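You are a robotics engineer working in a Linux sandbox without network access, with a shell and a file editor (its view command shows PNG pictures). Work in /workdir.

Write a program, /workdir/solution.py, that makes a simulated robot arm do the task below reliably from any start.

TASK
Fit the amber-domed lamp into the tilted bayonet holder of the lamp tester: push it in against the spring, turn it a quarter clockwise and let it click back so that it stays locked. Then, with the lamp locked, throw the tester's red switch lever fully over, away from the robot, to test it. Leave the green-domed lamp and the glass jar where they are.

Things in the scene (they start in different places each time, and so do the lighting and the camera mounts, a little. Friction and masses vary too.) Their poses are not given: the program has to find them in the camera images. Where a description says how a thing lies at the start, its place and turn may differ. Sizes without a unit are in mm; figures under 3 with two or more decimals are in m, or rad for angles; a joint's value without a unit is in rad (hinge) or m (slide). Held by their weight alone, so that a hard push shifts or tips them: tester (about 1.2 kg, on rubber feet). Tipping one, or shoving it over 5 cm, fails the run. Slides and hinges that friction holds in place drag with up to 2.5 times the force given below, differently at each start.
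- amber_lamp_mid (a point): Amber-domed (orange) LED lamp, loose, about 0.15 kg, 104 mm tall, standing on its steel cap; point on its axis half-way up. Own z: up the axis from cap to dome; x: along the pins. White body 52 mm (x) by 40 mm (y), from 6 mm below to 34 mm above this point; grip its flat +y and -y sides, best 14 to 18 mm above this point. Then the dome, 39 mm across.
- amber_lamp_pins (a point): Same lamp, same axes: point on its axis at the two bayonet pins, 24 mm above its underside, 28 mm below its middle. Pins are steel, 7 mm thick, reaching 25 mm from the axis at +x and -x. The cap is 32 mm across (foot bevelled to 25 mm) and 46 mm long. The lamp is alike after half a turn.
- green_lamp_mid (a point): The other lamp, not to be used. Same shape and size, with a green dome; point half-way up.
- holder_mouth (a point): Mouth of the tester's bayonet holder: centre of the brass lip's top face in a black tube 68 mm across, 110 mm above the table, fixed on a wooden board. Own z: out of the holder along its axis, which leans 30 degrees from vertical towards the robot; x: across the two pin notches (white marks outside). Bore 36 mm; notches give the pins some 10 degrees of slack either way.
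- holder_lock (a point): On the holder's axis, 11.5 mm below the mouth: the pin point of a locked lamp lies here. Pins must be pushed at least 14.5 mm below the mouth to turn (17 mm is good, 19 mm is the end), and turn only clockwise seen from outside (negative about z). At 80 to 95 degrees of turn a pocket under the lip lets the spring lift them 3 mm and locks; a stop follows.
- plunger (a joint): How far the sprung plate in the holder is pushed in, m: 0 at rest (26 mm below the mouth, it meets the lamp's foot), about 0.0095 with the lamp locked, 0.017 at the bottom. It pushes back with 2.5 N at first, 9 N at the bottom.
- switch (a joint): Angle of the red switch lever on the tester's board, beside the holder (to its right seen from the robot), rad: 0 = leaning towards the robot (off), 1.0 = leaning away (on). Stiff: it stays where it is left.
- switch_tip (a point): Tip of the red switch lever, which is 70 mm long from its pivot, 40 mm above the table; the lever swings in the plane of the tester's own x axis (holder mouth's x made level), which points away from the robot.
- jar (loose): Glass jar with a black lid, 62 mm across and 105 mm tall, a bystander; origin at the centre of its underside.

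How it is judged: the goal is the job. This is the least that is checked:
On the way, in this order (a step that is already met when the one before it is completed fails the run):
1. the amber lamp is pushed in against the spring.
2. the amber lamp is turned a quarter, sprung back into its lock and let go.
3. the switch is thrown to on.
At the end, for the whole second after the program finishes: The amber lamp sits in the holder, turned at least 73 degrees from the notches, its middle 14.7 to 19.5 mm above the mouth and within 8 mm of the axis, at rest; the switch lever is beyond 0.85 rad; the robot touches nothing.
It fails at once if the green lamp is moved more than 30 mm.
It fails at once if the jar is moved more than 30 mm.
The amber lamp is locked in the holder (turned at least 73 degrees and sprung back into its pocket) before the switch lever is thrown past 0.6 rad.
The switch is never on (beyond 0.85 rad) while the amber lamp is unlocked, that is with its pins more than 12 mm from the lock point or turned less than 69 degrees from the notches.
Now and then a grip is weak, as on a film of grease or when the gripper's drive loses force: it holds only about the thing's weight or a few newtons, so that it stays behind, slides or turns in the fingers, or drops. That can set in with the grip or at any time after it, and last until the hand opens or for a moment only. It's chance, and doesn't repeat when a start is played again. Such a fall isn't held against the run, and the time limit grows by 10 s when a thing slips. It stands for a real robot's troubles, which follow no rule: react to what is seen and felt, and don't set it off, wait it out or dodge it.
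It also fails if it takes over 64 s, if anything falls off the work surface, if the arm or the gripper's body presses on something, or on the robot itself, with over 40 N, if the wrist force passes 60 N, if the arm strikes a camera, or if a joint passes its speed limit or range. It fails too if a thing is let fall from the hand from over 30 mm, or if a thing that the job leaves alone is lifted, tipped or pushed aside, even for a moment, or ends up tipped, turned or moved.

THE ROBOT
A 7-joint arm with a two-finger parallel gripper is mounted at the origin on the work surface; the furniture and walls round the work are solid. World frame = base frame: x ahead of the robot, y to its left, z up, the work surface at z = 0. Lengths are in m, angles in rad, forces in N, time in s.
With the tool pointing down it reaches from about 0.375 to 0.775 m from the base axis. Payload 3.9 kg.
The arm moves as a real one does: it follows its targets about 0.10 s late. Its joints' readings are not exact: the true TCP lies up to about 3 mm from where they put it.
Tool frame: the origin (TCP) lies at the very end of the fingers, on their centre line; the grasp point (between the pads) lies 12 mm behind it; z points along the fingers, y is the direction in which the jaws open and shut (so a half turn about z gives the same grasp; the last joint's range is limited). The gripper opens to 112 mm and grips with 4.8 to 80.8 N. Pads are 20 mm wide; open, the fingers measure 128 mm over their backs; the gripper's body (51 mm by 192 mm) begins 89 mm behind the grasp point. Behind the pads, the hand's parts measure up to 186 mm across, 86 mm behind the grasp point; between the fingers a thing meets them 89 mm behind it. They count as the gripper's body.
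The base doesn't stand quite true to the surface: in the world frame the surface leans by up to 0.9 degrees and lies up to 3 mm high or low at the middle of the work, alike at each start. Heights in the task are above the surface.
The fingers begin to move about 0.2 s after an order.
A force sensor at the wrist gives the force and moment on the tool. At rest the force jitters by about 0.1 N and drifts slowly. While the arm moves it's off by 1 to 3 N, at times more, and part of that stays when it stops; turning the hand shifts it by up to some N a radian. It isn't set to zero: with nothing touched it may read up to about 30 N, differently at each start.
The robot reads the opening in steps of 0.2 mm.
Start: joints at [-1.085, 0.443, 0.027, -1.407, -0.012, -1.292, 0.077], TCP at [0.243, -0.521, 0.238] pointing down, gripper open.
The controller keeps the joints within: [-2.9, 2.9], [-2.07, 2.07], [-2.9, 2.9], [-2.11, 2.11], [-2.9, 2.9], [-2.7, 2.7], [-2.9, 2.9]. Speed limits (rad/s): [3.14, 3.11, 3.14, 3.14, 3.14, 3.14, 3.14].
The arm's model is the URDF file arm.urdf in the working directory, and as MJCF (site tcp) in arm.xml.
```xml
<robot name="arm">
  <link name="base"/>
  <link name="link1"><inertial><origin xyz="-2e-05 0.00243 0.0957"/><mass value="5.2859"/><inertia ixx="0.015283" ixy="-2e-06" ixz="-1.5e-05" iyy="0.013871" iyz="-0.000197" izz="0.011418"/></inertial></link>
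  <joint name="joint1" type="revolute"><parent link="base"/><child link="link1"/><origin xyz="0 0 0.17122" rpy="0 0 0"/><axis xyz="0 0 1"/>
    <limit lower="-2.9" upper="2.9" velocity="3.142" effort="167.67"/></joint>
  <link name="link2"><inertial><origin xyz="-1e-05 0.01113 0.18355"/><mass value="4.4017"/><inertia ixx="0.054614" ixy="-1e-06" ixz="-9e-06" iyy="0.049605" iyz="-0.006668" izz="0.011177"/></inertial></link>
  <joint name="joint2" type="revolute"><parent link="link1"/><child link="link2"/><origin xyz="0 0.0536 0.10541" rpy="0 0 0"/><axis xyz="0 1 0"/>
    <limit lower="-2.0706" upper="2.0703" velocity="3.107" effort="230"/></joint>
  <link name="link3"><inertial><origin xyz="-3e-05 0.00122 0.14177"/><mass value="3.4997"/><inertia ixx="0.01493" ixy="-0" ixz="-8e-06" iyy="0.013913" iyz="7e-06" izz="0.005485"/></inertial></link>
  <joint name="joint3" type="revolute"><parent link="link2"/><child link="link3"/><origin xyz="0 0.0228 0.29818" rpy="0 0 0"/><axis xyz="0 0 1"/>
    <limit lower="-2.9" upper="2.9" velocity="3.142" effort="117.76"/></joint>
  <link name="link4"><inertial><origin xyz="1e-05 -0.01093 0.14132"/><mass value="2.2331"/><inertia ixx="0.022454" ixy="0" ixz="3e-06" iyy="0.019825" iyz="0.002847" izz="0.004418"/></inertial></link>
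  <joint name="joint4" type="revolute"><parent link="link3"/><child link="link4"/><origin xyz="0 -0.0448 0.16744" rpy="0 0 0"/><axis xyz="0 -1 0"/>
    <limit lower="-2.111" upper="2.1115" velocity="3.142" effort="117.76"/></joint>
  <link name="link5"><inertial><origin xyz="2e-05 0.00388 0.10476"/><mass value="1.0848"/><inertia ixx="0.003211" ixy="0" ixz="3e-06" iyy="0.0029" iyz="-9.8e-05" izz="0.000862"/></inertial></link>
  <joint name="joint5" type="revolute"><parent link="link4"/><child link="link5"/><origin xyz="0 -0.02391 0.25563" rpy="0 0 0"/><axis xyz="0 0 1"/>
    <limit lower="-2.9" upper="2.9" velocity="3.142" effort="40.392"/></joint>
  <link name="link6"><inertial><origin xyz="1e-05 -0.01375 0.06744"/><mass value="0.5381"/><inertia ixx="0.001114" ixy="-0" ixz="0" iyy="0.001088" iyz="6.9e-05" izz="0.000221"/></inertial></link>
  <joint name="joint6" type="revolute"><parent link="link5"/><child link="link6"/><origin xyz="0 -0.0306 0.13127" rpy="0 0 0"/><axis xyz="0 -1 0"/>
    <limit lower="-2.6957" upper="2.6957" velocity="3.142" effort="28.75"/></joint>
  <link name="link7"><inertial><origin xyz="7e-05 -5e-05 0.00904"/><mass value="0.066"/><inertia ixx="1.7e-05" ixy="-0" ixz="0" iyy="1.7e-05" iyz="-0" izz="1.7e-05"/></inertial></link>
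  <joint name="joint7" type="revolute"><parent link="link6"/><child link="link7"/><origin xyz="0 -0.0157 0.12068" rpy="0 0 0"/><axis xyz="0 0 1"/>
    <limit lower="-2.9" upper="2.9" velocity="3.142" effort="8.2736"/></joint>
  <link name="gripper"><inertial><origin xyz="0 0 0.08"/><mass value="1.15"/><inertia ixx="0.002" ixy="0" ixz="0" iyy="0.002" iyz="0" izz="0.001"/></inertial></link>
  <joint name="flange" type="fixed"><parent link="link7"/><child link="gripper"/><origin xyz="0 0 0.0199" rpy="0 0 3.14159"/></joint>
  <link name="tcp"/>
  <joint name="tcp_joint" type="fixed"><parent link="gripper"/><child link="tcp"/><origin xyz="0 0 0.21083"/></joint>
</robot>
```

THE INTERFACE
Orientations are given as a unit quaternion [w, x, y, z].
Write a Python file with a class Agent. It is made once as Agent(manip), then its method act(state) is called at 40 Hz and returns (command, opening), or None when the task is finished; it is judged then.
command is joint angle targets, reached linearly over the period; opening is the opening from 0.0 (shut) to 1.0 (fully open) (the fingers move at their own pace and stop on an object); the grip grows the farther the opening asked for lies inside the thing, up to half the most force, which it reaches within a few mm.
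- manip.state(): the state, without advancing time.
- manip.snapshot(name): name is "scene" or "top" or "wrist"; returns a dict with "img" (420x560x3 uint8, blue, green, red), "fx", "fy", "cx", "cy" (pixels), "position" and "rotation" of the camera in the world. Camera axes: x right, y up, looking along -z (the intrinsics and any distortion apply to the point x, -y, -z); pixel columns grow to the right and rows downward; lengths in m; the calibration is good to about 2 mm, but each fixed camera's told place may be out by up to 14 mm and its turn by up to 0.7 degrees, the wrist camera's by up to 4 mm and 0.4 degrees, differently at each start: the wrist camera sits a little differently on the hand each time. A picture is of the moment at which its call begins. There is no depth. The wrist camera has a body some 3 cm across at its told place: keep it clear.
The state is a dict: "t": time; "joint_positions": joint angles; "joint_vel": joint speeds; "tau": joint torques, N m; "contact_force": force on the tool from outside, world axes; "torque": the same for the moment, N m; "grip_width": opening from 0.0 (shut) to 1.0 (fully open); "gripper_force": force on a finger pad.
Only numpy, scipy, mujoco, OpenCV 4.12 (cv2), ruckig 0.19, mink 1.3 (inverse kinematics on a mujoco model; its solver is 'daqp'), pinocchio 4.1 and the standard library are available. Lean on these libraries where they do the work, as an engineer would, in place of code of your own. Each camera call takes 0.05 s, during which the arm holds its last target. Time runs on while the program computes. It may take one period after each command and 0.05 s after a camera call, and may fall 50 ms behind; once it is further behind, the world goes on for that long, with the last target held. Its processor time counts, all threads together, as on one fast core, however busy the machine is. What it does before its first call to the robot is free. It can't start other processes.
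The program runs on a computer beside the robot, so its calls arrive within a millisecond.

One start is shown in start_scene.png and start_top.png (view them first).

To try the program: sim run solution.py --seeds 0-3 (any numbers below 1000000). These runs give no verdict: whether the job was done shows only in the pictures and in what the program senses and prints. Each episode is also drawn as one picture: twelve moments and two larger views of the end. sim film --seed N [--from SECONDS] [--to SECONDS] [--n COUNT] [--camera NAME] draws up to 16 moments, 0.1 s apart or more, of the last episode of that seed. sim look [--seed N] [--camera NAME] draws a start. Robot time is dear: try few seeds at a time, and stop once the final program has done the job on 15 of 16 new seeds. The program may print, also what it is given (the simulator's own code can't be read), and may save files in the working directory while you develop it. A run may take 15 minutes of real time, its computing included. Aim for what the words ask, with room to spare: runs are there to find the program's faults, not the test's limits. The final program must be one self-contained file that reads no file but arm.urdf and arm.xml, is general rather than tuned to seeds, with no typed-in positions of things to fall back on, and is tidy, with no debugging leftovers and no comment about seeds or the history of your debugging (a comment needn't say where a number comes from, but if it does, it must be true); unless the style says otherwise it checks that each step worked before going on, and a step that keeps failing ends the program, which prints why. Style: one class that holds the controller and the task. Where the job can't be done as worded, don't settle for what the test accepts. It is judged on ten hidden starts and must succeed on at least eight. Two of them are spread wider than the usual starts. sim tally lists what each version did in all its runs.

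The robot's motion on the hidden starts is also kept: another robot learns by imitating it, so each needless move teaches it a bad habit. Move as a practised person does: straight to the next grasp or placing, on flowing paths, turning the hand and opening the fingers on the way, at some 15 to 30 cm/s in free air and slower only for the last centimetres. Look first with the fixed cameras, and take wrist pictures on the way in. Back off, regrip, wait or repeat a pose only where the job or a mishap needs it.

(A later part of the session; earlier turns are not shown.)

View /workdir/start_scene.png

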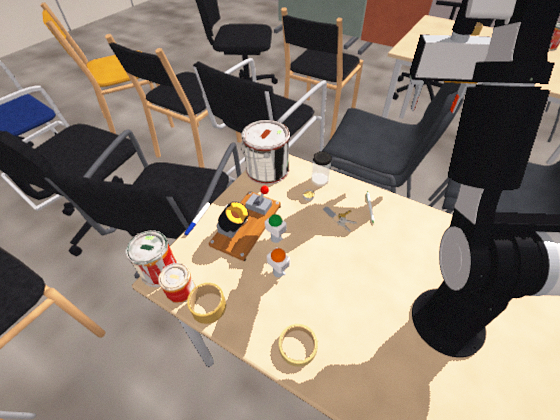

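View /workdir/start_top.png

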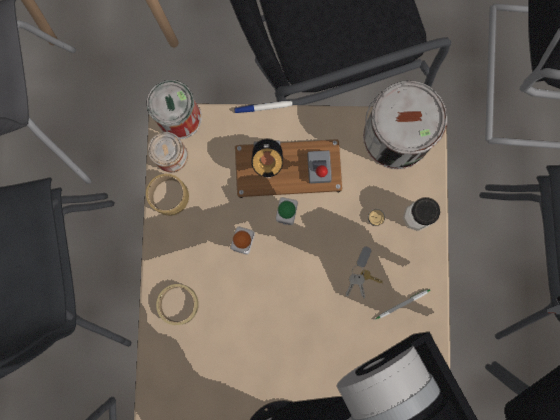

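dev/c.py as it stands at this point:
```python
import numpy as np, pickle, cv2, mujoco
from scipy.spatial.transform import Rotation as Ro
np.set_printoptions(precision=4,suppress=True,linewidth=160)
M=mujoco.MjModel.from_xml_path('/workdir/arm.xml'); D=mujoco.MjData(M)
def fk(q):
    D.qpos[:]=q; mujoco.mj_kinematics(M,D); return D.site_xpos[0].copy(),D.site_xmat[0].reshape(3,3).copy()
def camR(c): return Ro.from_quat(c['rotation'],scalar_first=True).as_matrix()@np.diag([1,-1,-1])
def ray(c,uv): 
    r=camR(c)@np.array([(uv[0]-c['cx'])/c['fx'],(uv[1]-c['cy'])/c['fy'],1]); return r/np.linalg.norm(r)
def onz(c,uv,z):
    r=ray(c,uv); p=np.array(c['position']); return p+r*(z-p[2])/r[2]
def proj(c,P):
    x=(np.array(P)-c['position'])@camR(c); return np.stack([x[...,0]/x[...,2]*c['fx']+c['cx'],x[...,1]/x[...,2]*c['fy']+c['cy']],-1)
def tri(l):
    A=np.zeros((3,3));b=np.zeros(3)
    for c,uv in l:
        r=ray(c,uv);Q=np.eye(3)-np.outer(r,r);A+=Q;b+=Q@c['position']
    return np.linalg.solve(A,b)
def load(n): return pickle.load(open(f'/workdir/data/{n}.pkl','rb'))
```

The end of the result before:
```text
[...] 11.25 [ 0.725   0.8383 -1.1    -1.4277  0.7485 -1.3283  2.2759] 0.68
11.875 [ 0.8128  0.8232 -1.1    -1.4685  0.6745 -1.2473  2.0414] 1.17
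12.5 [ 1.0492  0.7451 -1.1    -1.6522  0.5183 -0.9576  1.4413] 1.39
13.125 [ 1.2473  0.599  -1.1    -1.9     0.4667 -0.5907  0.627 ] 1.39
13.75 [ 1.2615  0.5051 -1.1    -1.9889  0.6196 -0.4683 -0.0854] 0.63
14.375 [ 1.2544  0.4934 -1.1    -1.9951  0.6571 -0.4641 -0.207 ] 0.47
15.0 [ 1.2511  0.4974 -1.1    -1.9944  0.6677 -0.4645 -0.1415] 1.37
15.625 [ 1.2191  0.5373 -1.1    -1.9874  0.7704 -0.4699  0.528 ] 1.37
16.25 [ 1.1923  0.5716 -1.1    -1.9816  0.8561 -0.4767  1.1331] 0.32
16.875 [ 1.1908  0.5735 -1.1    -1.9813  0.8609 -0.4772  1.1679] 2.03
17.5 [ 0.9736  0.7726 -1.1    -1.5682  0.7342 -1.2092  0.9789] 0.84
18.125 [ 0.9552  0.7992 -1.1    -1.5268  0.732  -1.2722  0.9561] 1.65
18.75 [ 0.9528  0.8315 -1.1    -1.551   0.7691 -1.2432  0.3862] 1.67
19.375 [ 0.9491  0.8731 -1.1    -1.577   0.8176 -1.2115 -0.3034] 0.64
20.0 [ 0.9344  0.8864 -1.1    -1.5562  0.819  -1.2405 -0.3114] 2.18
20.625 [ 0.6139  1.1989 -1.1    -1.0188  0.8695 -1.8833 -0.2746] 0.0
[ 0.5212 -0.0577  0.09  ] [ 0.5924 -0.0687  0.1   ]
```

```bash
cd /workdir; sim run dev/probe1.py --seeds 0; sim run dev/probe1.py --seeds 6; cd dev; python - <<'E'
from c import *
import glob
for k,f in enumerate(sorted(glob.glob('../data/p1_*'))):
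    print(f)
    P=[c['img'] for c in pickle.load(open(f,'rb'))['pics'][1:]]
    cv2.imwrite(f'/tmp/w{k}.png',np.vstack([np.hstack(P[i*4:i*4+4]) for i in range(3)]))
E
```

View /tmp/w0.png

View /tmp/w1.png

```text
seed 0: ran (22.85 s)
  peaks (forces smoothed over 0.04 s; joint_speed as a share of its limit): {'wrist_N': 1.91, 'joint_speed': 0.64}
  printed:
    [0.47885122 0.12967442 0.09      ] [ 0.52418087 -0.01850727  0.1       ]
seed 0 drawn, picture: /workdir/pics/film_17_0.png
1 run
seed 6: ran (22.8 s)
  peaks (forces smoothed over 0.04 s; joint_speed as a share of its limit): {'wrist_N': 1.94, 'joint_speed': 0.6}
  printed:
    [ 0.52121028 -0.0576632   0.09      ] [ 0.59237999 -0.06865345  0.1       ]
seed 6 drawn, picture: /workdir/pics/film_18_6.png
1 run
../data/p1_3003992.pkl
../data/p1_3254908.pkl
```

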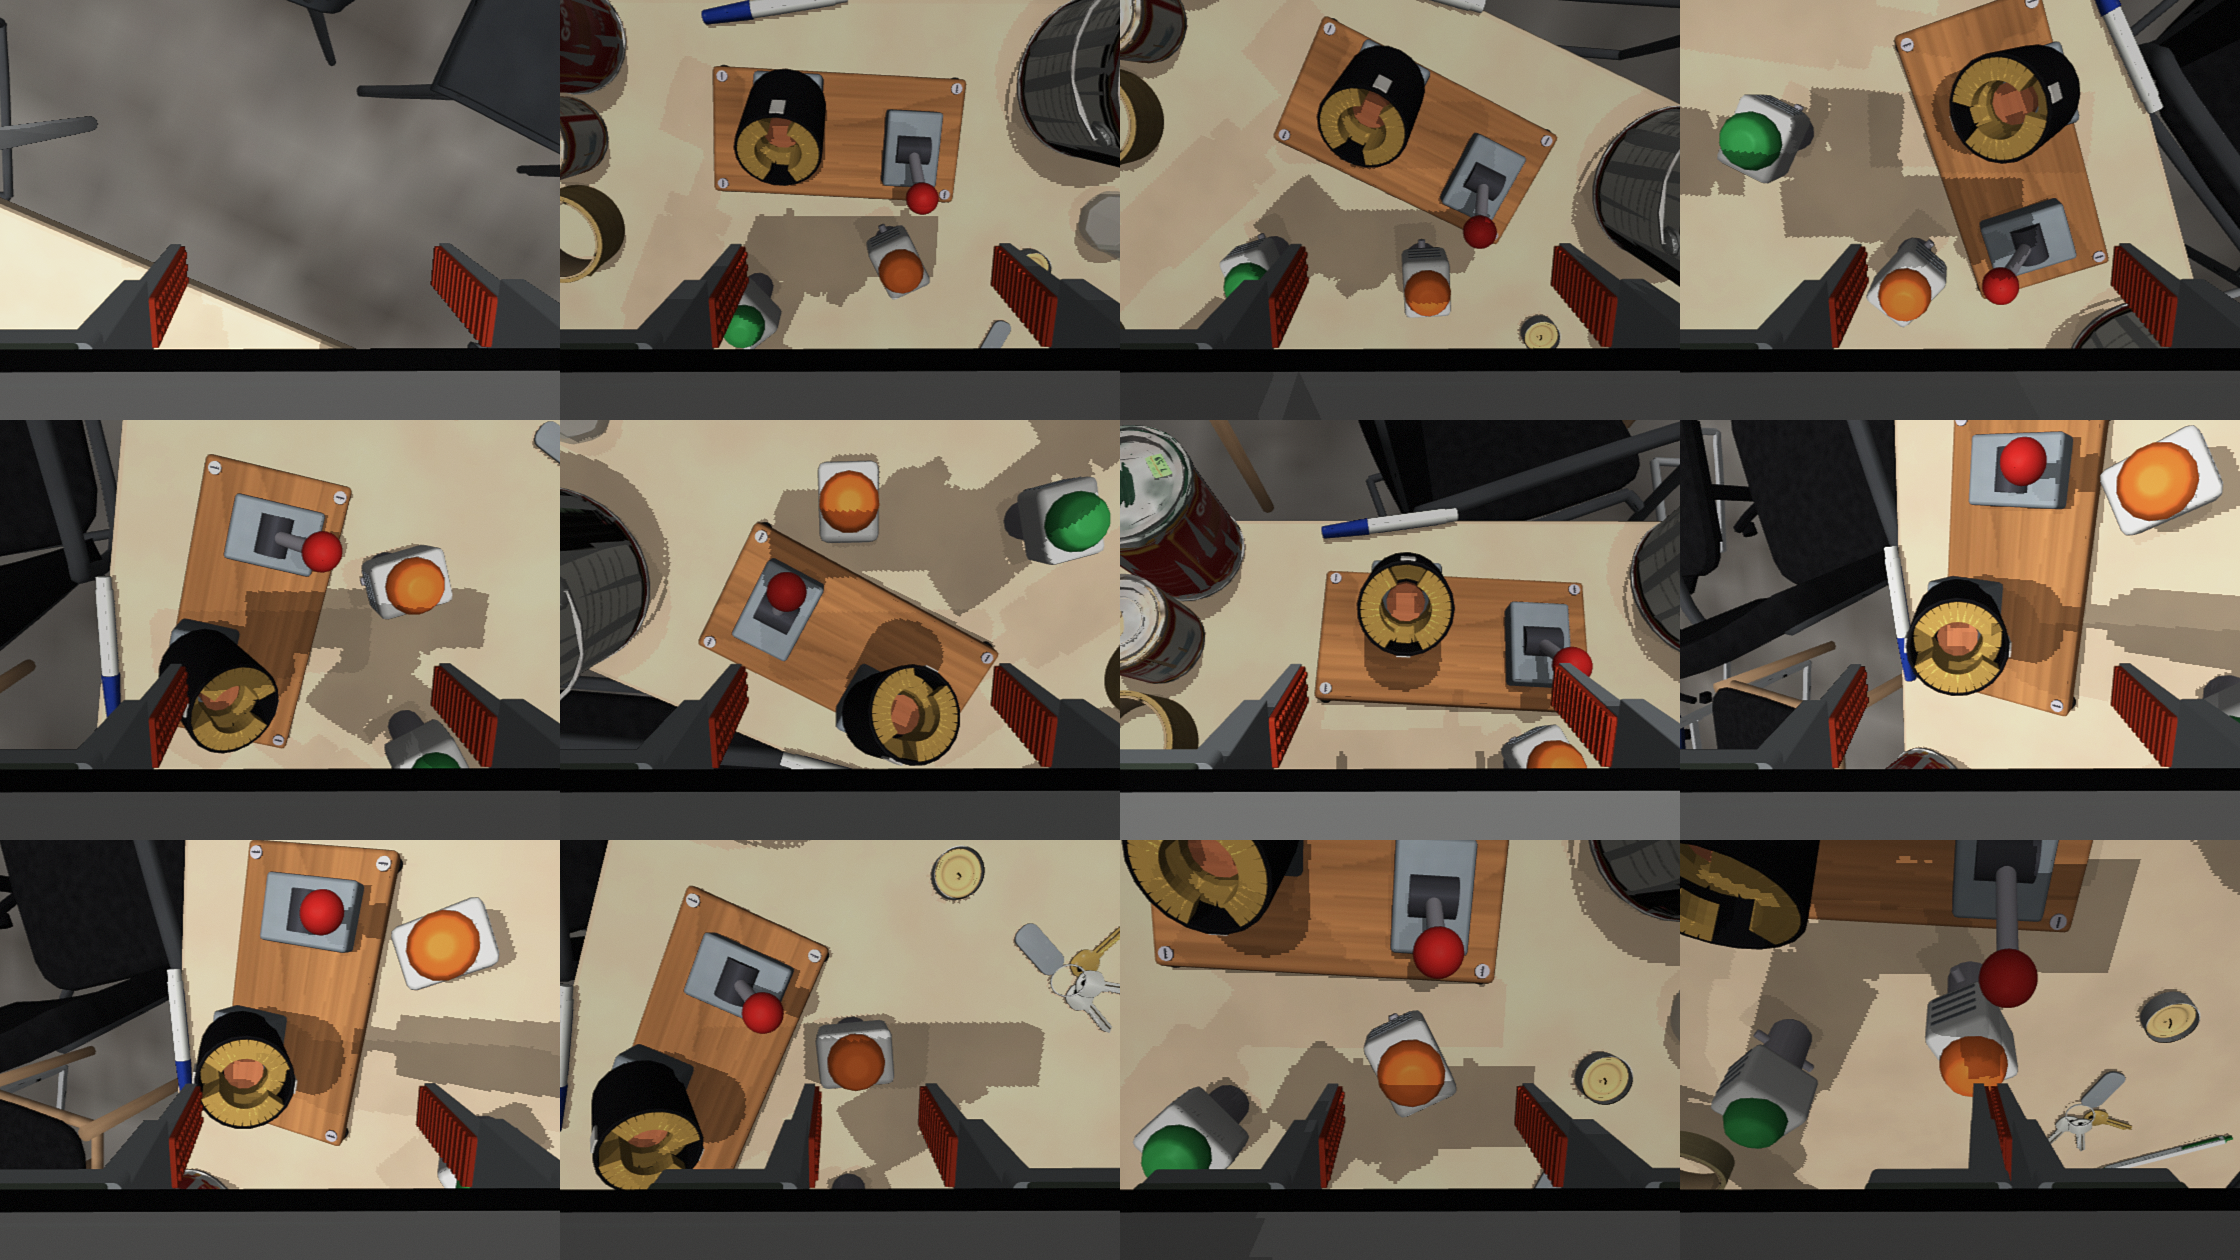

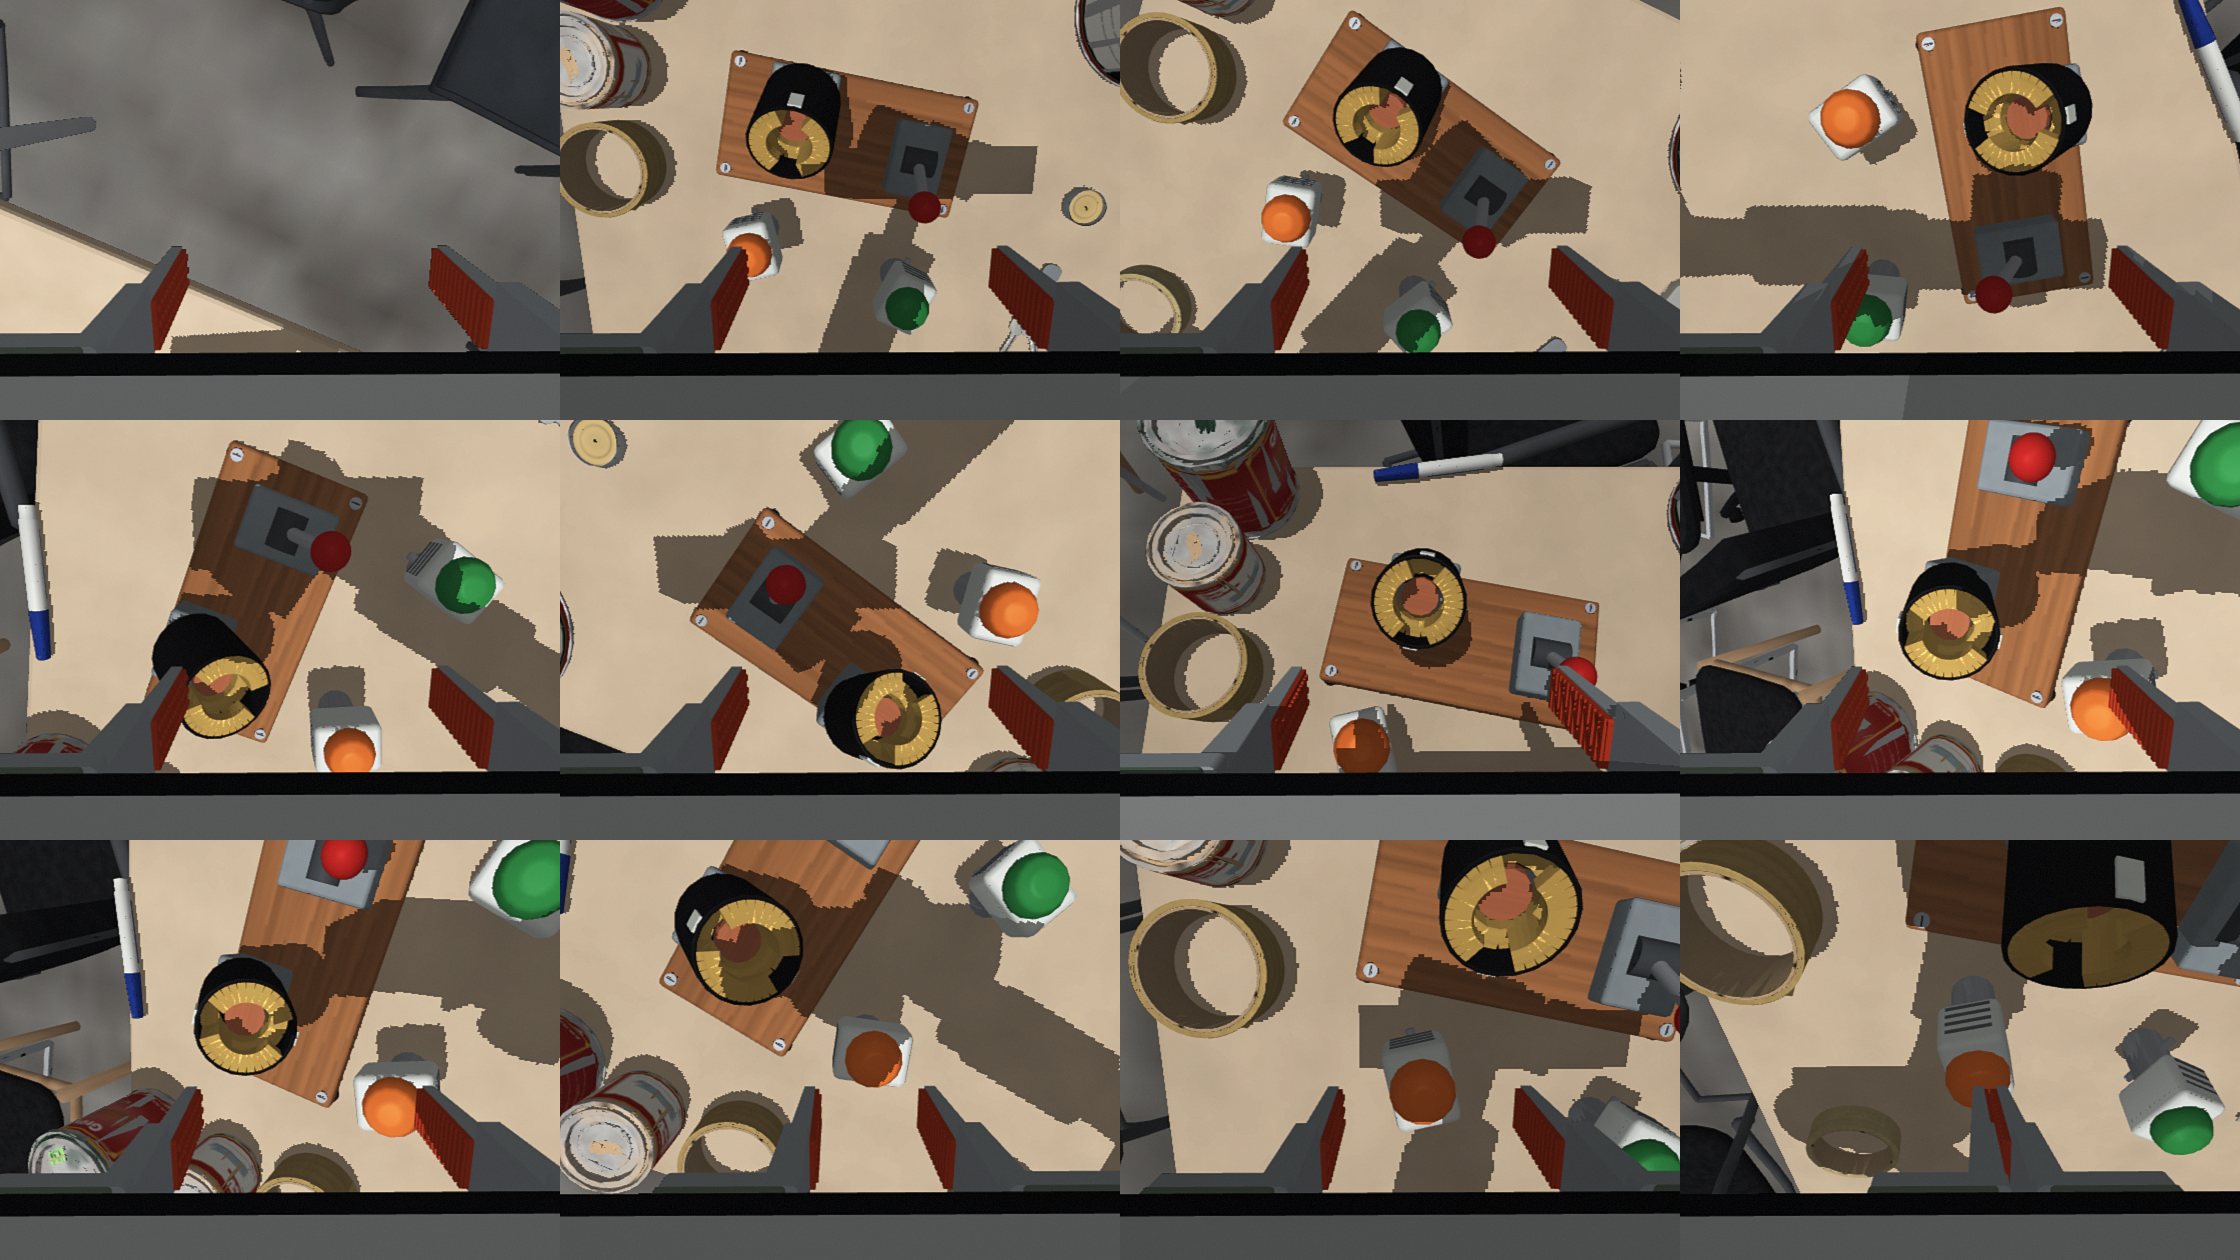

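```bash
cd /workdir/dev; mv ../data/p1_3003992.pkl ../data/p1_6.pkl; mv ../data/p1_3254908.pkl ../data/p1_0.pkl; python - <<'E'
from c import *
A=load('p1_6')['pics'][1:];B=load('p1_0')['pics'][1:]
def z(im,x,y,w=160): return cv2.resize(im[y:y+w,x:x+w],(640,640),interpolation=cv2.INTER_CUBIC)
t=[z(A[6]['img'],205,110),z(A[10]['img'],210,150),z(B[11]['img'],220,120),z(B[0]['img'],70,220),z(B[0]['img'],380,220),z(B[11]['img'],230,220),z(A[7]['img'],400,0),z(A[11]['img'],220,100),z(B[10]['img'],310,0)]
cv2.imwrite('/tmp/a.png',np.vstack([np.hstack(t[i*3:i*3+3]) for i in range(3)]))
L=load('p1_0')['log']
for i in range(0,len(L),20):
    st,q,p,o=L[i]; print(round(st['t'],2),(fk(st['joint_positions'])[0]-p)*1e3,st['contact_force'],st['torque'],round(st['grip_width'],3),o)
E
```

View /tmp/a.png

```text
0.0 [-0.0012 -0.0023 -0.0001] [ 2.219   4.1561 -6.9544] [ 0.1301 -0.0114  0.0328] 1.0 1.0
0.6 [-5.2433 -8.7419 -2.2126] [ 1.3241  3.7345 -7.3306] [ 0.0956 -0.0041  0.0299] 1.0 1.0
1.1 [-12.9121 -25.3415  -0.8008] [ 1.935   3.7624 -7.4128] [0.0872 0.0063 0.0227] 1.0 1.0
1.6 [-18.6438 -37.0361  -0.6192] [ 1.7927  5.4213 -6.3247] [ 0.0985 -0.001   0.0244] 1.0 1.0
2.1 [-19.1373 -35.8913   0.7299] [ 1.2106  4.326  -5.6544] [0.0925 0.0149 0.0089] 1.0 1.0
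2.6 [-12.8856 -23.3237   0.9971] [ 0.922   3.0989 -7.2139] [ 0.092  -0.0097  0.01  ] 1.0 1.0
3.1 [-3.779  -6.6421  1.002 ] [ 2.1189  5.1032 -6.6318] [ 0.0887 -0.0337  0.0031] 1.0 1.0
3.6 [-0.0586 -0.2281  0.1318] [ 0.8818  3.9643 -7.1223] [ 0.0566 -0.0241 -0.0017] 1.0 1.0
4.15 [0.0897 0.1463 2.7906] [ 1.2568  3.4383 -7.0797] [ 0.0725 -0.0218 -0.015 ] 1.0 1.0
4.7 [0.7179 1.9535 9.6264] [ 0.6698  2.2927 -6.4121] [ 0.0548 -0.0388 -0.0283] 1.0 1.0
5.2 [0.8882 2.0752 4.2365] [ 1.28    1.8398 -7.7943] [ 0.0554 -0.0898 -0.0207] 1.0 1.0
5.7 [0.1274 0.5565 0.2263] [ 1.1562  2.9154 -6.8996] [ 0.0582 -0.0813 -0.0287] 1.0 1.0
6.25 [-0.0266  0.2461 -0.0655] [ 0.9424  2.719  -6.8802] [ 0.0561 -0.0942 -0.0285] 1.0 1.0
6.75 [-0.0286  0.2403 -0.0733] [ 1.2127  2.8693 -6.7542] [ 0.0563 -0.0714 -0.0309] 1.0 1.0
7.25 [-0.0276  0.2386 -0.0713] [ 0.8224  4.2894 -7.8599] [ 0.0678 -0.046  -0.0186] 1.0 1.0
7.75 [-0.0285  0.2409 -0.0737] [ 0.6976  4.5196 -6.4261] [ 0.0889 -0.0061  0.0068] 1.0 1.0
8.25 [-0.0274  0.2404 -0.0725] [ 2.4115  3.6179 -6.8743] [0.1358 0.0047 0.033 ] 1.0 1.0
8.75 [-0.0282  0.2369 -0.0724] [ 2.7723  4.3347 -6.8787] [ 0.1558 -0.0106  0.0387] 1.0 1.0
9.25 [-0.0272  0.2394 -0.0721] [ 2.3152  4.2274 -6.8317] [ 0.1568 -0.0154  0.0404] 1.0 1.0
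9.8 [-0.0004 -0.133   0.1806] [ 2.4232  4.293  -6.7105] [ 0.1584 -0.0211  0.052 ] 1.0 1.0
10.3 [ 0.0006 -0.135   0.1806] [ 2.9774  3.144  -6.3552] [ 0.1751 -0.0466  0.0426] 1.0 1.0
10.8 [-0.0014 -0.1365  0.1804] [ 2.2352  2.5296 -6.7058] [ 0.1792 -0.0715  0.0312] 1.0 1.0
11.3 [-0.     -0.1354  0.1794] [ 2.9376  3.2788 -6.9823] [ 0.1749 -0.0755  0.0341] 1.0 1.0
11.85 [ 0.9828 -1.3559 -0.5777] [ 2.6917  2.6803 -6.6248] [ 0.1747 -0.0913  0.0319] 1.0 1.0
12.35 [ 1.3376 -3.213  -2.7423] [ 3.6787  4.1273 -7.3293] [ 0.2878 -0.0283  0.0519] 1.0 1.0
12.85 [ 2.0939 -4.2458 -2.3175] [ 1.8838  4.0244 -6.7434] [0.405  0.1782 0.0859] 1.0 1.0
13.35 [ 1.8097 -3.7102 -1.7352] [ 3.2744  4.1499 -6.779 ] [0.366  0.4715 0.0998] 1.0 1.0
13.85 [ 0.8407 -3.472  -1.2   ] [ 0.8924  4.0626 -6.8527] [0.1783 0.6334 0.0911] 1.0 1.0
14.35 [-0.7842  1.6741 -1.2616] [ 1.5604  3.814  -7.3492] [0.0634 0.6497 0.069 ] 1.0 1.0
14.85 [-0.0433 -0.2322  0.0404] [ 1.3191  3.7644 -7.4014] [0.0327 0.6515 0.0623] 1.0 1.0
15.4 [-0.2992 -0.455   1.0803] [ 1.4375  3.7231 -6.9711] [0.0367 0.6482 0.0714] 1.0 1.0
15.9 [-2.1845 -1.1961  3.4677] [ 2.3496  4.3909 -7.4931] [0.0534 0.6716 0.0783] 1.0 1.0
16.4 [-1.9263 -2.5014  2.8925] [ 0.929   3.3041 -6.1578] [0.1034 0.6747 0.0993] 1.0 1.0
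16.9 [-0.9826 -2.1149  1.151 ] [ 3.1271  4.1252 -6.4986] [0.1032 0.6488 0.0969] 1.0 1.0
17.45 [ 0.1579 -0.3548 -0.1573] [ 2.4288  3.9308 -6.5726] [0.096  0.6584 0.0963] 1.0 0.4
18.0 [ 5.4556 -5.3572 -1.7257] [ 1.1607  5.4085 -7.0984] [0.1151 0.2198 0.0738] 0.603 0.4
18.5 [-0.2271  0.0742 -1.123 ] [ 2.2029  3.845  -6.8941] [ 0.1327 -0.0091  0.0285] 0.4 0.4
19.05 [ 0.0113 -0.1115  6.3995] [ 2.0509  3.8166 -6.8961] [ 0.1307 -0.0207  0.0345] 0.576 0.7
19.55 [ 0.5274  2.3843 10.8607] [ 1.6274  3.7469 -7.8913] [ 0.0923 -0.0068  0.0334] 0.7 0.7
20.05 [0.5998 2.3633 4.2414] [ 1.1223  3.701  -7.2715] [ 0.0804 -0.024   0.019 ] 0.7 0.7
20.6 [-0.8244  0.1719  0.0617] [ 1.7254  4.0982 -6.6878] [ 0.0993 -0.0235  0.0001] 0.7 0
21.1 [ 0.0331 -3.7003 -4.9238] [ 3.8023  3.7657 -7.2525] [ 0.0611 -0.7598 -0.04  ] 0.331 0
```

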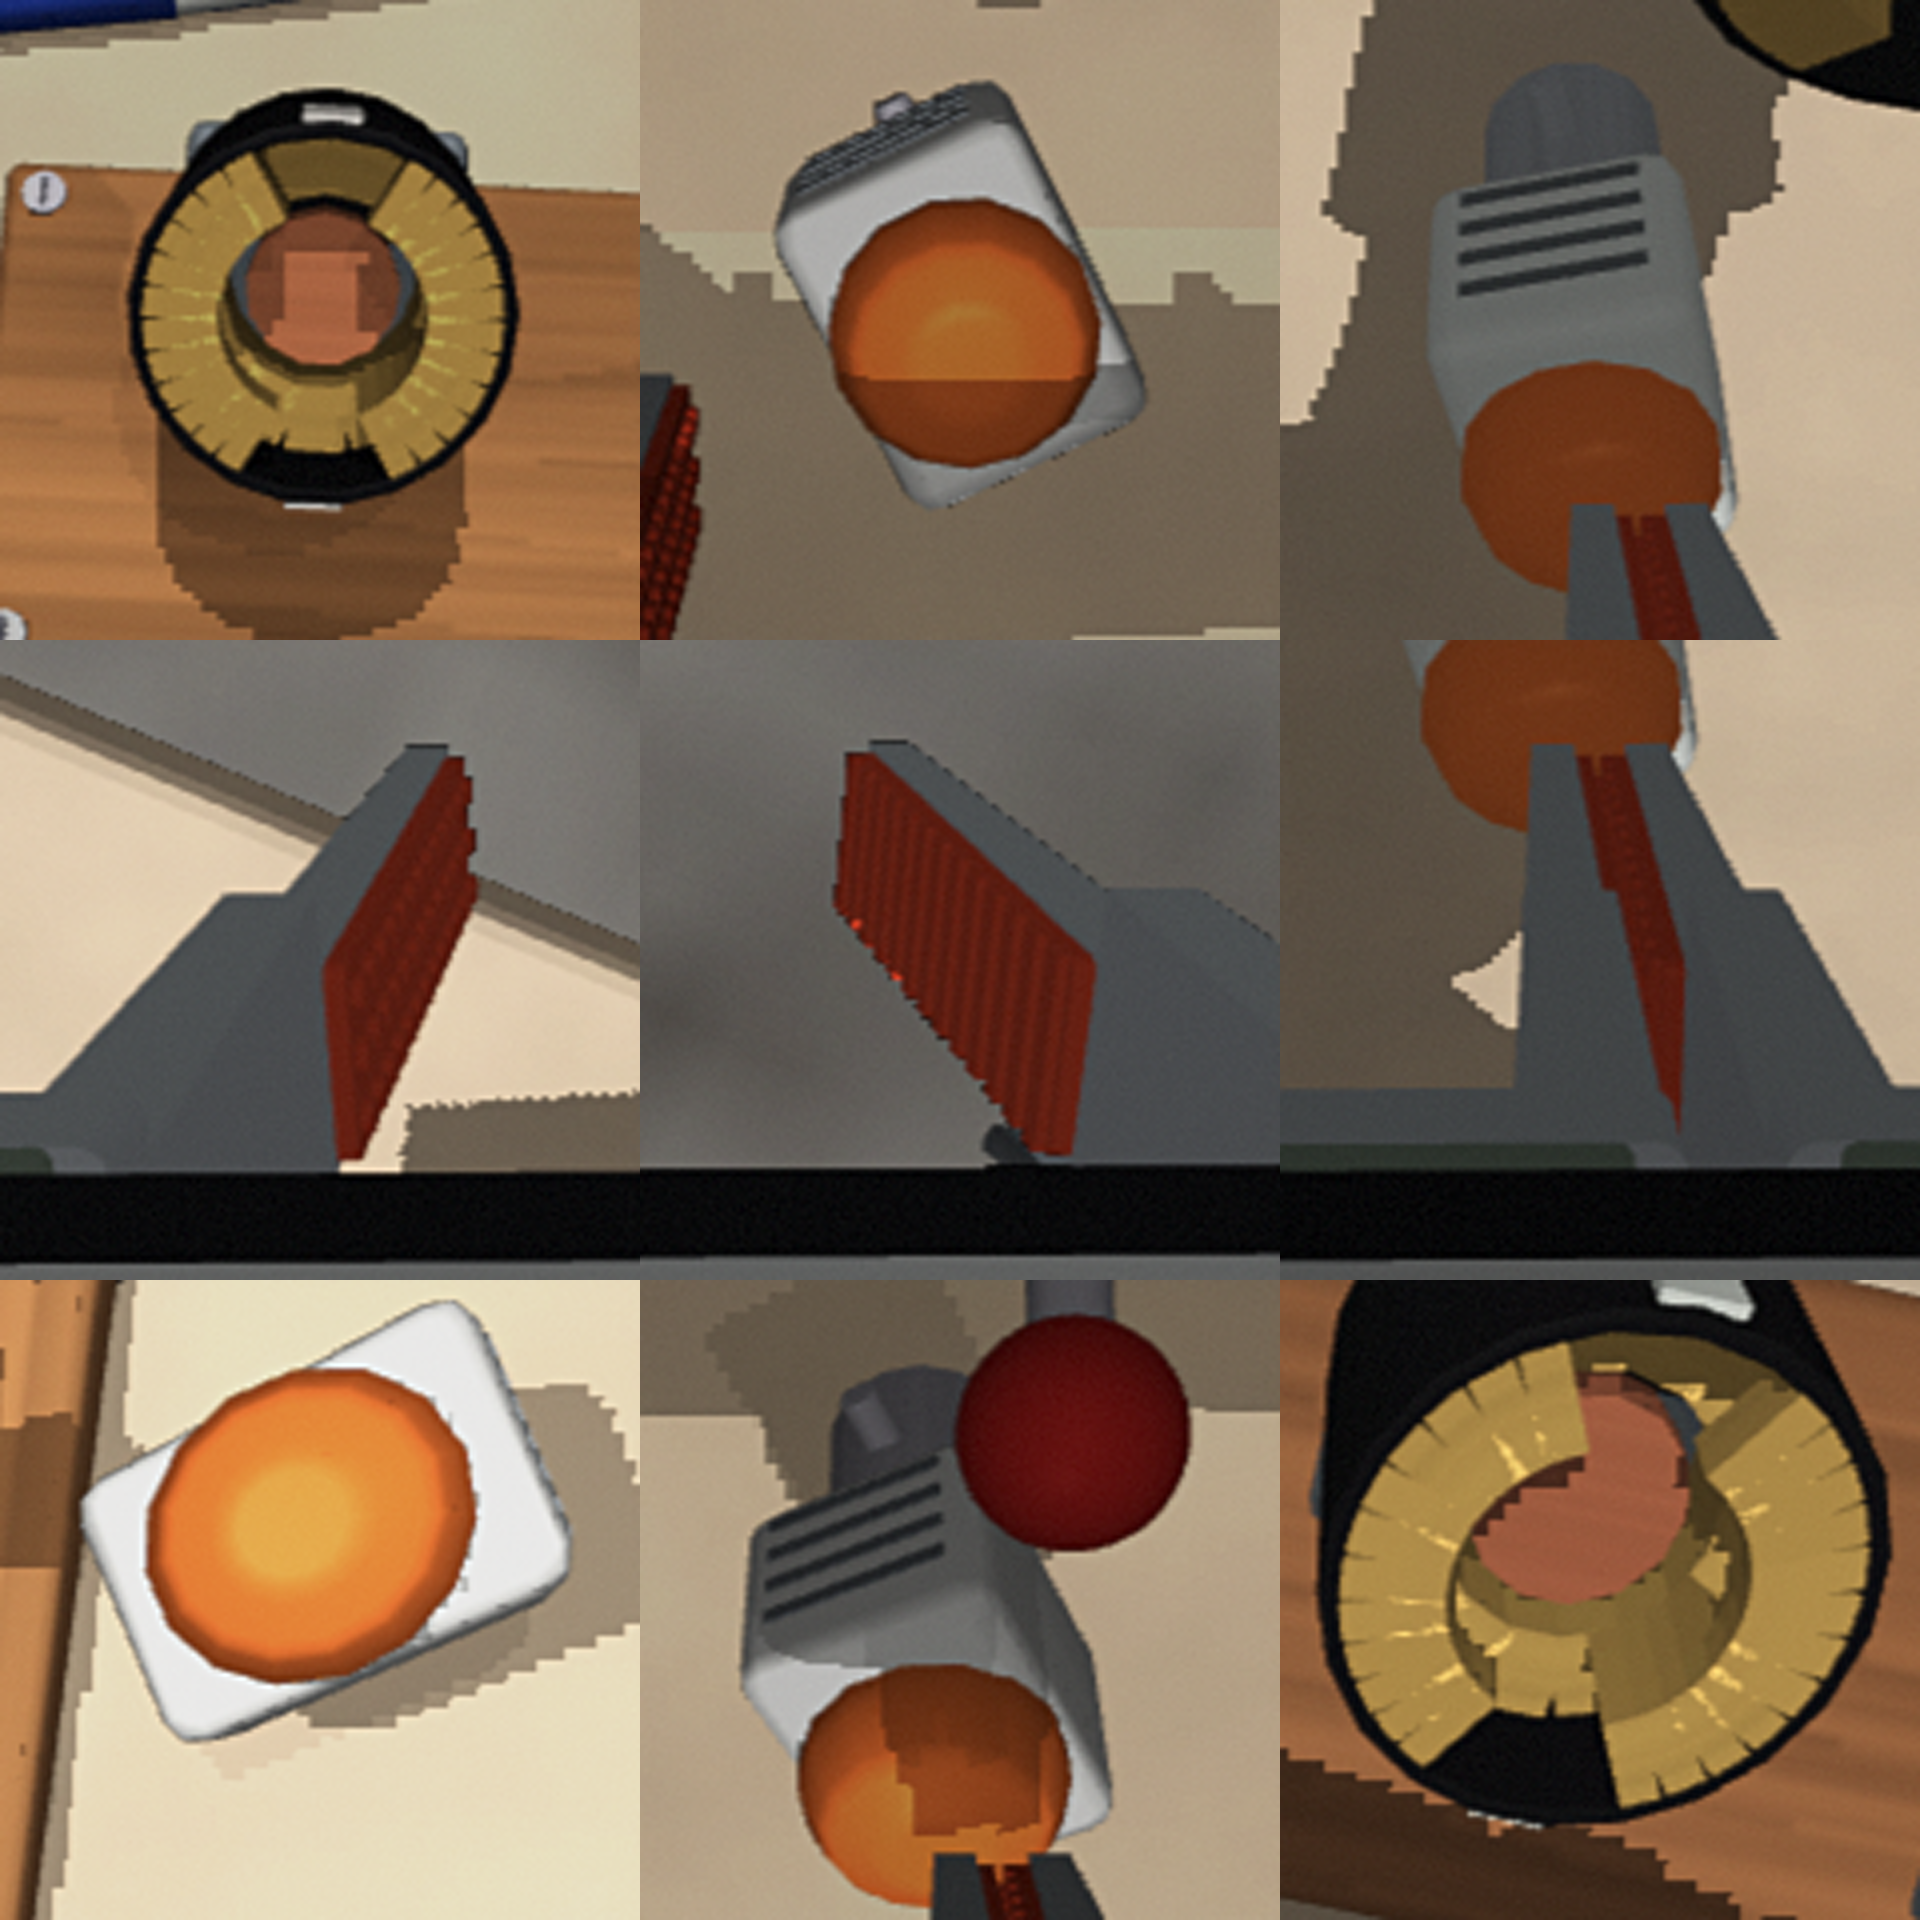

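```bash
cd /workdir/dev; cat > ba.py <<'E'
from c import *
from scipy.optimize import least_squares
# rough clicks in the montage: view -> {feature: uv}; features FL FR NL NR ball
K={'p1_6':{1:dict(FL=(722,75),FR=(957,88),NL=(723,183),NR=(945,194),B=(922,198)),2:dict(FL=(1329,28),FR=(1549,139),NL=(1284,134),B=(1479,232)),3:dict(NL=(1906,44),FR=(2099,256),B=(2000,286)),4:dict(FR=(214,467),NR=(340,497),NL=(278,740),B=(322,552)),5:dict(NR=(761,536),FR=(709,641),NL=(987,657),B=(786,592)),6:dict(FL=(1335,578),FR=(1574,589),NL=(1325,688)),7:dict(NL=(2056,705),B=(2023,461)),8:dict(FR=(256,852),NR=(383,862),NL=(331,1136),B=(321,912)),9:dict(FR=(692,900),NR=(814,956),B=(762,1013)),10:dict(NL=(1165,953),NR=(1482,971),B=(1438,952)),11:dict(NR=(2058,922),B=(2008,978))},
'p1_0':{1:dict(FL=(740,61),FR=(969,107),NL=(725,168),B=(924,207)),2:dict(FL=(1354,22),FR=(1550,164),NL=(1294,121),B=(1479,242)),3:dict(FL=(2056,19),NL=(1927,44),FR=(2085,277),B=(1993,294)),4:dict(FR=(236,454),NR=(355,503),NL=(260,734),B=(330,551)),5:dict(NR=(768,522),FR=(700,620),NL=(971,673),B=(785,585)),6:dict(FL=(1355,565),FR=(1591,607),NL=(1331,670)),7:dict(NL=(2036,696),B=(2032,457)),8:dict(NL=(321,1097)),9:dict(FL=(670,979),NL=(779,1044)),10:dict(NL=(1370,970),NR=(1666,1030)),11:dict(NL=(1921,920))}}
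def chroma(im):
    f=im.astype('f4')+4; return f/f.sum(2,keepdims=True)
def refine(im,uv,ball):
    ch=chroma(im); x,y=uv; w=40 if ball else 12
    f=(ch[...,2]-ch[...,1]) if ball else (ch[...,0]-ch[...,2])
    m=(f>(.42 if ball else -.13)).astype('u1'); yy,xx=np.mgrid[:420,:560]; m[np.hypot(xx-x,yy-y)>w]=0
    n,l,st,c=cv2.connectedComponentsWithStats(m); i=l[y,x]
    return c[i],np.sqrt(st[i,4]/np.pi)
OBS={}
for n in K:
    P=load(n)['pics'][1:]; obs=[]
    for v in K[n]:
        for f,uv in K[n][v].items():
            uv=(uv[0]%560,uv[1]%420); c,r=refine(P[v]['img'],uv,f=='B')
            if np.linalg.norm(c-uv)<2.5: obs.append((v,f,c,r))
    OBS[n]=(P,obs)
F=['FL','FR','NL','NR','B']
def fix(c,x):
    R=camR(c); c=dict(c); c['position']=c['position']+R@x[:3]; c['rotation']=Ro.from_matrix(R@Ro.from_rotvec(x[3:6]).as_matrix()@np.diag([1,-1,-1])).as_quat(scalar_first=True); return c
SOL={}
for n,(P,obs) in OBS.items():
  for usek in (1,0):
    X0=np.array([tri([(P[v],c) for v,g,c,r in obs if g==f]) for f in F])
    def res(x):
        X=x[7:].reshape(-1,3); o=[]
        for v,f,c,r in obs:
            cam=fix(P[v],x); u=proj(cam,X[F.index(f)]); c0=np.array([cam['cx'],cam['cy']]); d=u-c0
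            o+=list(c0+d*(1+usek*x[6]*(d@d)/cam['fx']**2)-c)
        return np.r_[o,x[:3]/.004*.3,x[3:6]/.007*.3,x[6]*.01]
    r=least_squares(res,np.r_[np.zeros(7),X0.ravel()],loss='soft_l1',f_scale=.5); X=r.x[7:].reshape(-1,3)
    if __name__=='__main__':
      print(n,len(obs),'rms',r.fun[:-7].std(),'he',r.x[:3]*1e3,np.degrees(r.x[3:6]),'k',r.x[6]); print(X*1e3, [round(np.linalg.norm(X[a]-X[b])*1e3,2) for a,b in((0,1),(2,3),(0,2),(1,3))])
      if not usek:
        for (v,f,c,rr),e in zip(obs,r.fun[:-7].reshape(-1,2)): print(v,f,e.round(1),round(rr*np.linalg.norm(X[F.index(f)]-P[v]['position'])/435*1e3,1),end=' | ')
        print()
    SOL[n,usek]=r.x
E
python ba.py
```

```text
p1_6 36 rms 0.24762177195331916 he [-3.2883  0.3373  3.789 ] [ 0.1208  0.3431 -0.0802] k 0.007359430275289915
[[ 684.3851  111.7362   14.807 ]
 [ 673.4696 -106.9773   15.9578]
 [ 583.3274  116.4767   15.6875]
 [ 572.2504 -101.8821   17.2874]
 [ 588.003   -62.7615  100.033 ]] [np.float64(218.99), np.float64(218.65), np.float64(101.17), np.float64(101.36)]
p1_6 36 rms 0.25072460198444385 he [-3.2771  0.2205  4.2097] [ 0.1008  0.3419 -0.0699] k -3.2505835977357168e-21
[[ 684.3969  111.7435   14.652 ]
 [ 673.4328 -106.98     15.9941]
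 [ 583.3612  116.4194   15.8393]
 [ 572.2192 -101.838    17.3215]
 [ 587.9858  -62.7267  100.0184]] [np.float64(219.0), np.float64(218.55), np.float64(101.15), np.float64(101.35)]
1 FL [ 0.3 -0.1] 5.9 | 1 FR [0. 0.] 5.9 | 1 NL [ 0.4 -0.1] 5.5 | 1 NR [ 0.2 -0.1] 5.5 | 1 B [ 0.4 -0. ] 12.8 | 2 FL [0.1 0.2] 6.0 | 2 NL [0.4 0. ] 5.6 | 2 B [0.6 0.2] 12.8 | 3 NL [0.1 0.1] 5.9 | 3 FR [-0.2  0. ] 5.5 | 3 B [0.3 0.2] 12.9 | 4 FR [ 0.1 -0. ] 5.9 | 4 NR [ 0.2 -0. ] 5.6 | 4 NL [-0.  -0.2] 5.3 | 4 B [0.4 0.1] 13.0 | 5 NR [-0.2 -0.1] 5.6 | 5 FR [-0.3 -0. ] 5.5 | 5 NL [-0.4 -0.4] 5.5 | 5 B [0.3 0.1] 12.8 | 6 FL [-0.8 -0.1] 5.3 | 6 FR [-0.3 -0.3] 5.7 | 6 NL [-0.5 -0.2] 5.5 | 7 NL [0.  0.5] 5.4 | 7 B [0.  0.1] 14.1 | 8 FR [-0. -0.] 5.8 | 8 NR [-0.1 -0.1] 6.1 | 8 NL [-0.   0.3] 5.3 | 8 B [0.1 0.1] 13.6 | 9 FR [-0.1  0. ] 6.0 | 9 NR [-0.1 -0. ] 5.4 | 9 B [0.1 0. ] 13.0 | 10 NL [-0.3  0.2] 6.2 | 10 NR [-0.   0.1] 5.5 | 10 B [ 0.2 -0. ] 13.2 | 11 NR [-0.6 -0. ] 5.5 | 11 B [-0.6 -0.3] 13.1 | 
p1_0 31 rms 0.4581550354340408 he [-2.8793 -1.8516  2.1634] [0.0299 0.3939 0.0846] k 0.03521060488911669
[[631.1046 143.0404  13.5872]
 [588.9354 -70.9699  14.7271]
 [531.9608 162.6929  14.5767]
 [489.2641 -51.4205  12.0779]
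 [514.0589 -15.7285  99.3899]] [np.float64(218.13), np.float64(218.34), np.float64(101.08), np.float64(101.6)]
p1_0 31 rms 0.47590262119099574 he [-2.4174 -2.3137  4.0353] [-0.0516  0.3224  0.0988] k -3.392265397007615e-18
[[631.2521 143.2188  12.7094]
 [588.7654 -70.8294  15.1103]
 [531.9269 162.4409  15.0835]
 [489.6322 -51.054   14.6577]
 [514.0435 -15.4888  99.2401]] [np.float64(218.24), np.float64(217.64), np.float64(101.2), np.float64(101.09)]
1 FL [ 0.5 -0.1] 6.0 | 1 FR [ 0.4 -0.2] 5.7 | 1 NL [0.5 0.1] 5.6 | 1 B [ 0.3 -0.3] 12.8 | 2 FL [-0.   0.1] 6.1 | 2 FR [0.2 0. ] 5.7 | 2 NL [0.5 0.2] 5.7 | 2 B [0.3 0. ] 12.9 | 3 FL [-0.8  0.2] 6.1 | 3 NL [-0.5  0.4] 5.9 | 3 FR [-0.3  0.2] 5.5 | 3 B [-0.2  0.3] 12.9 | 4 FR [0.2 0.1] 5.9 | 4 NR [0.2 0.1] 5.7 | 4 NL [ 0.5 -0.1] 5.3 | 4 B [-0.1  0. ] 13.1 | 5 NR [ 0.3 -0.2] 5.6 | 5 FR [ 0.1 -0.1] 5.5 | 5 NL [ 0.2 -0.3] 5.4 | 5 B [-0. -0.] 12.9 | 6 FL [-1.3 -0.1] 5.4 | 6 FR [-0.5 -0.6] 5.7 | 6 NL [-1.2 -0.2] 5.4 | 7 NL [0.  1.5] 5.2 | 7 B [0.2 1.2] 14.3 | 8 NL [-0.3  1. ] 5.2 | 9 FL [-0.9 -0.1] 5.8 | 9 NL [-0.8 -0.3] 5.3 | 10 NL [ 0.  -0.2] 5.4 | 10 NR [ 0.2 -0.6] 6.3 | 11 NL [ 0.2 -0.3] 5.4 |
```

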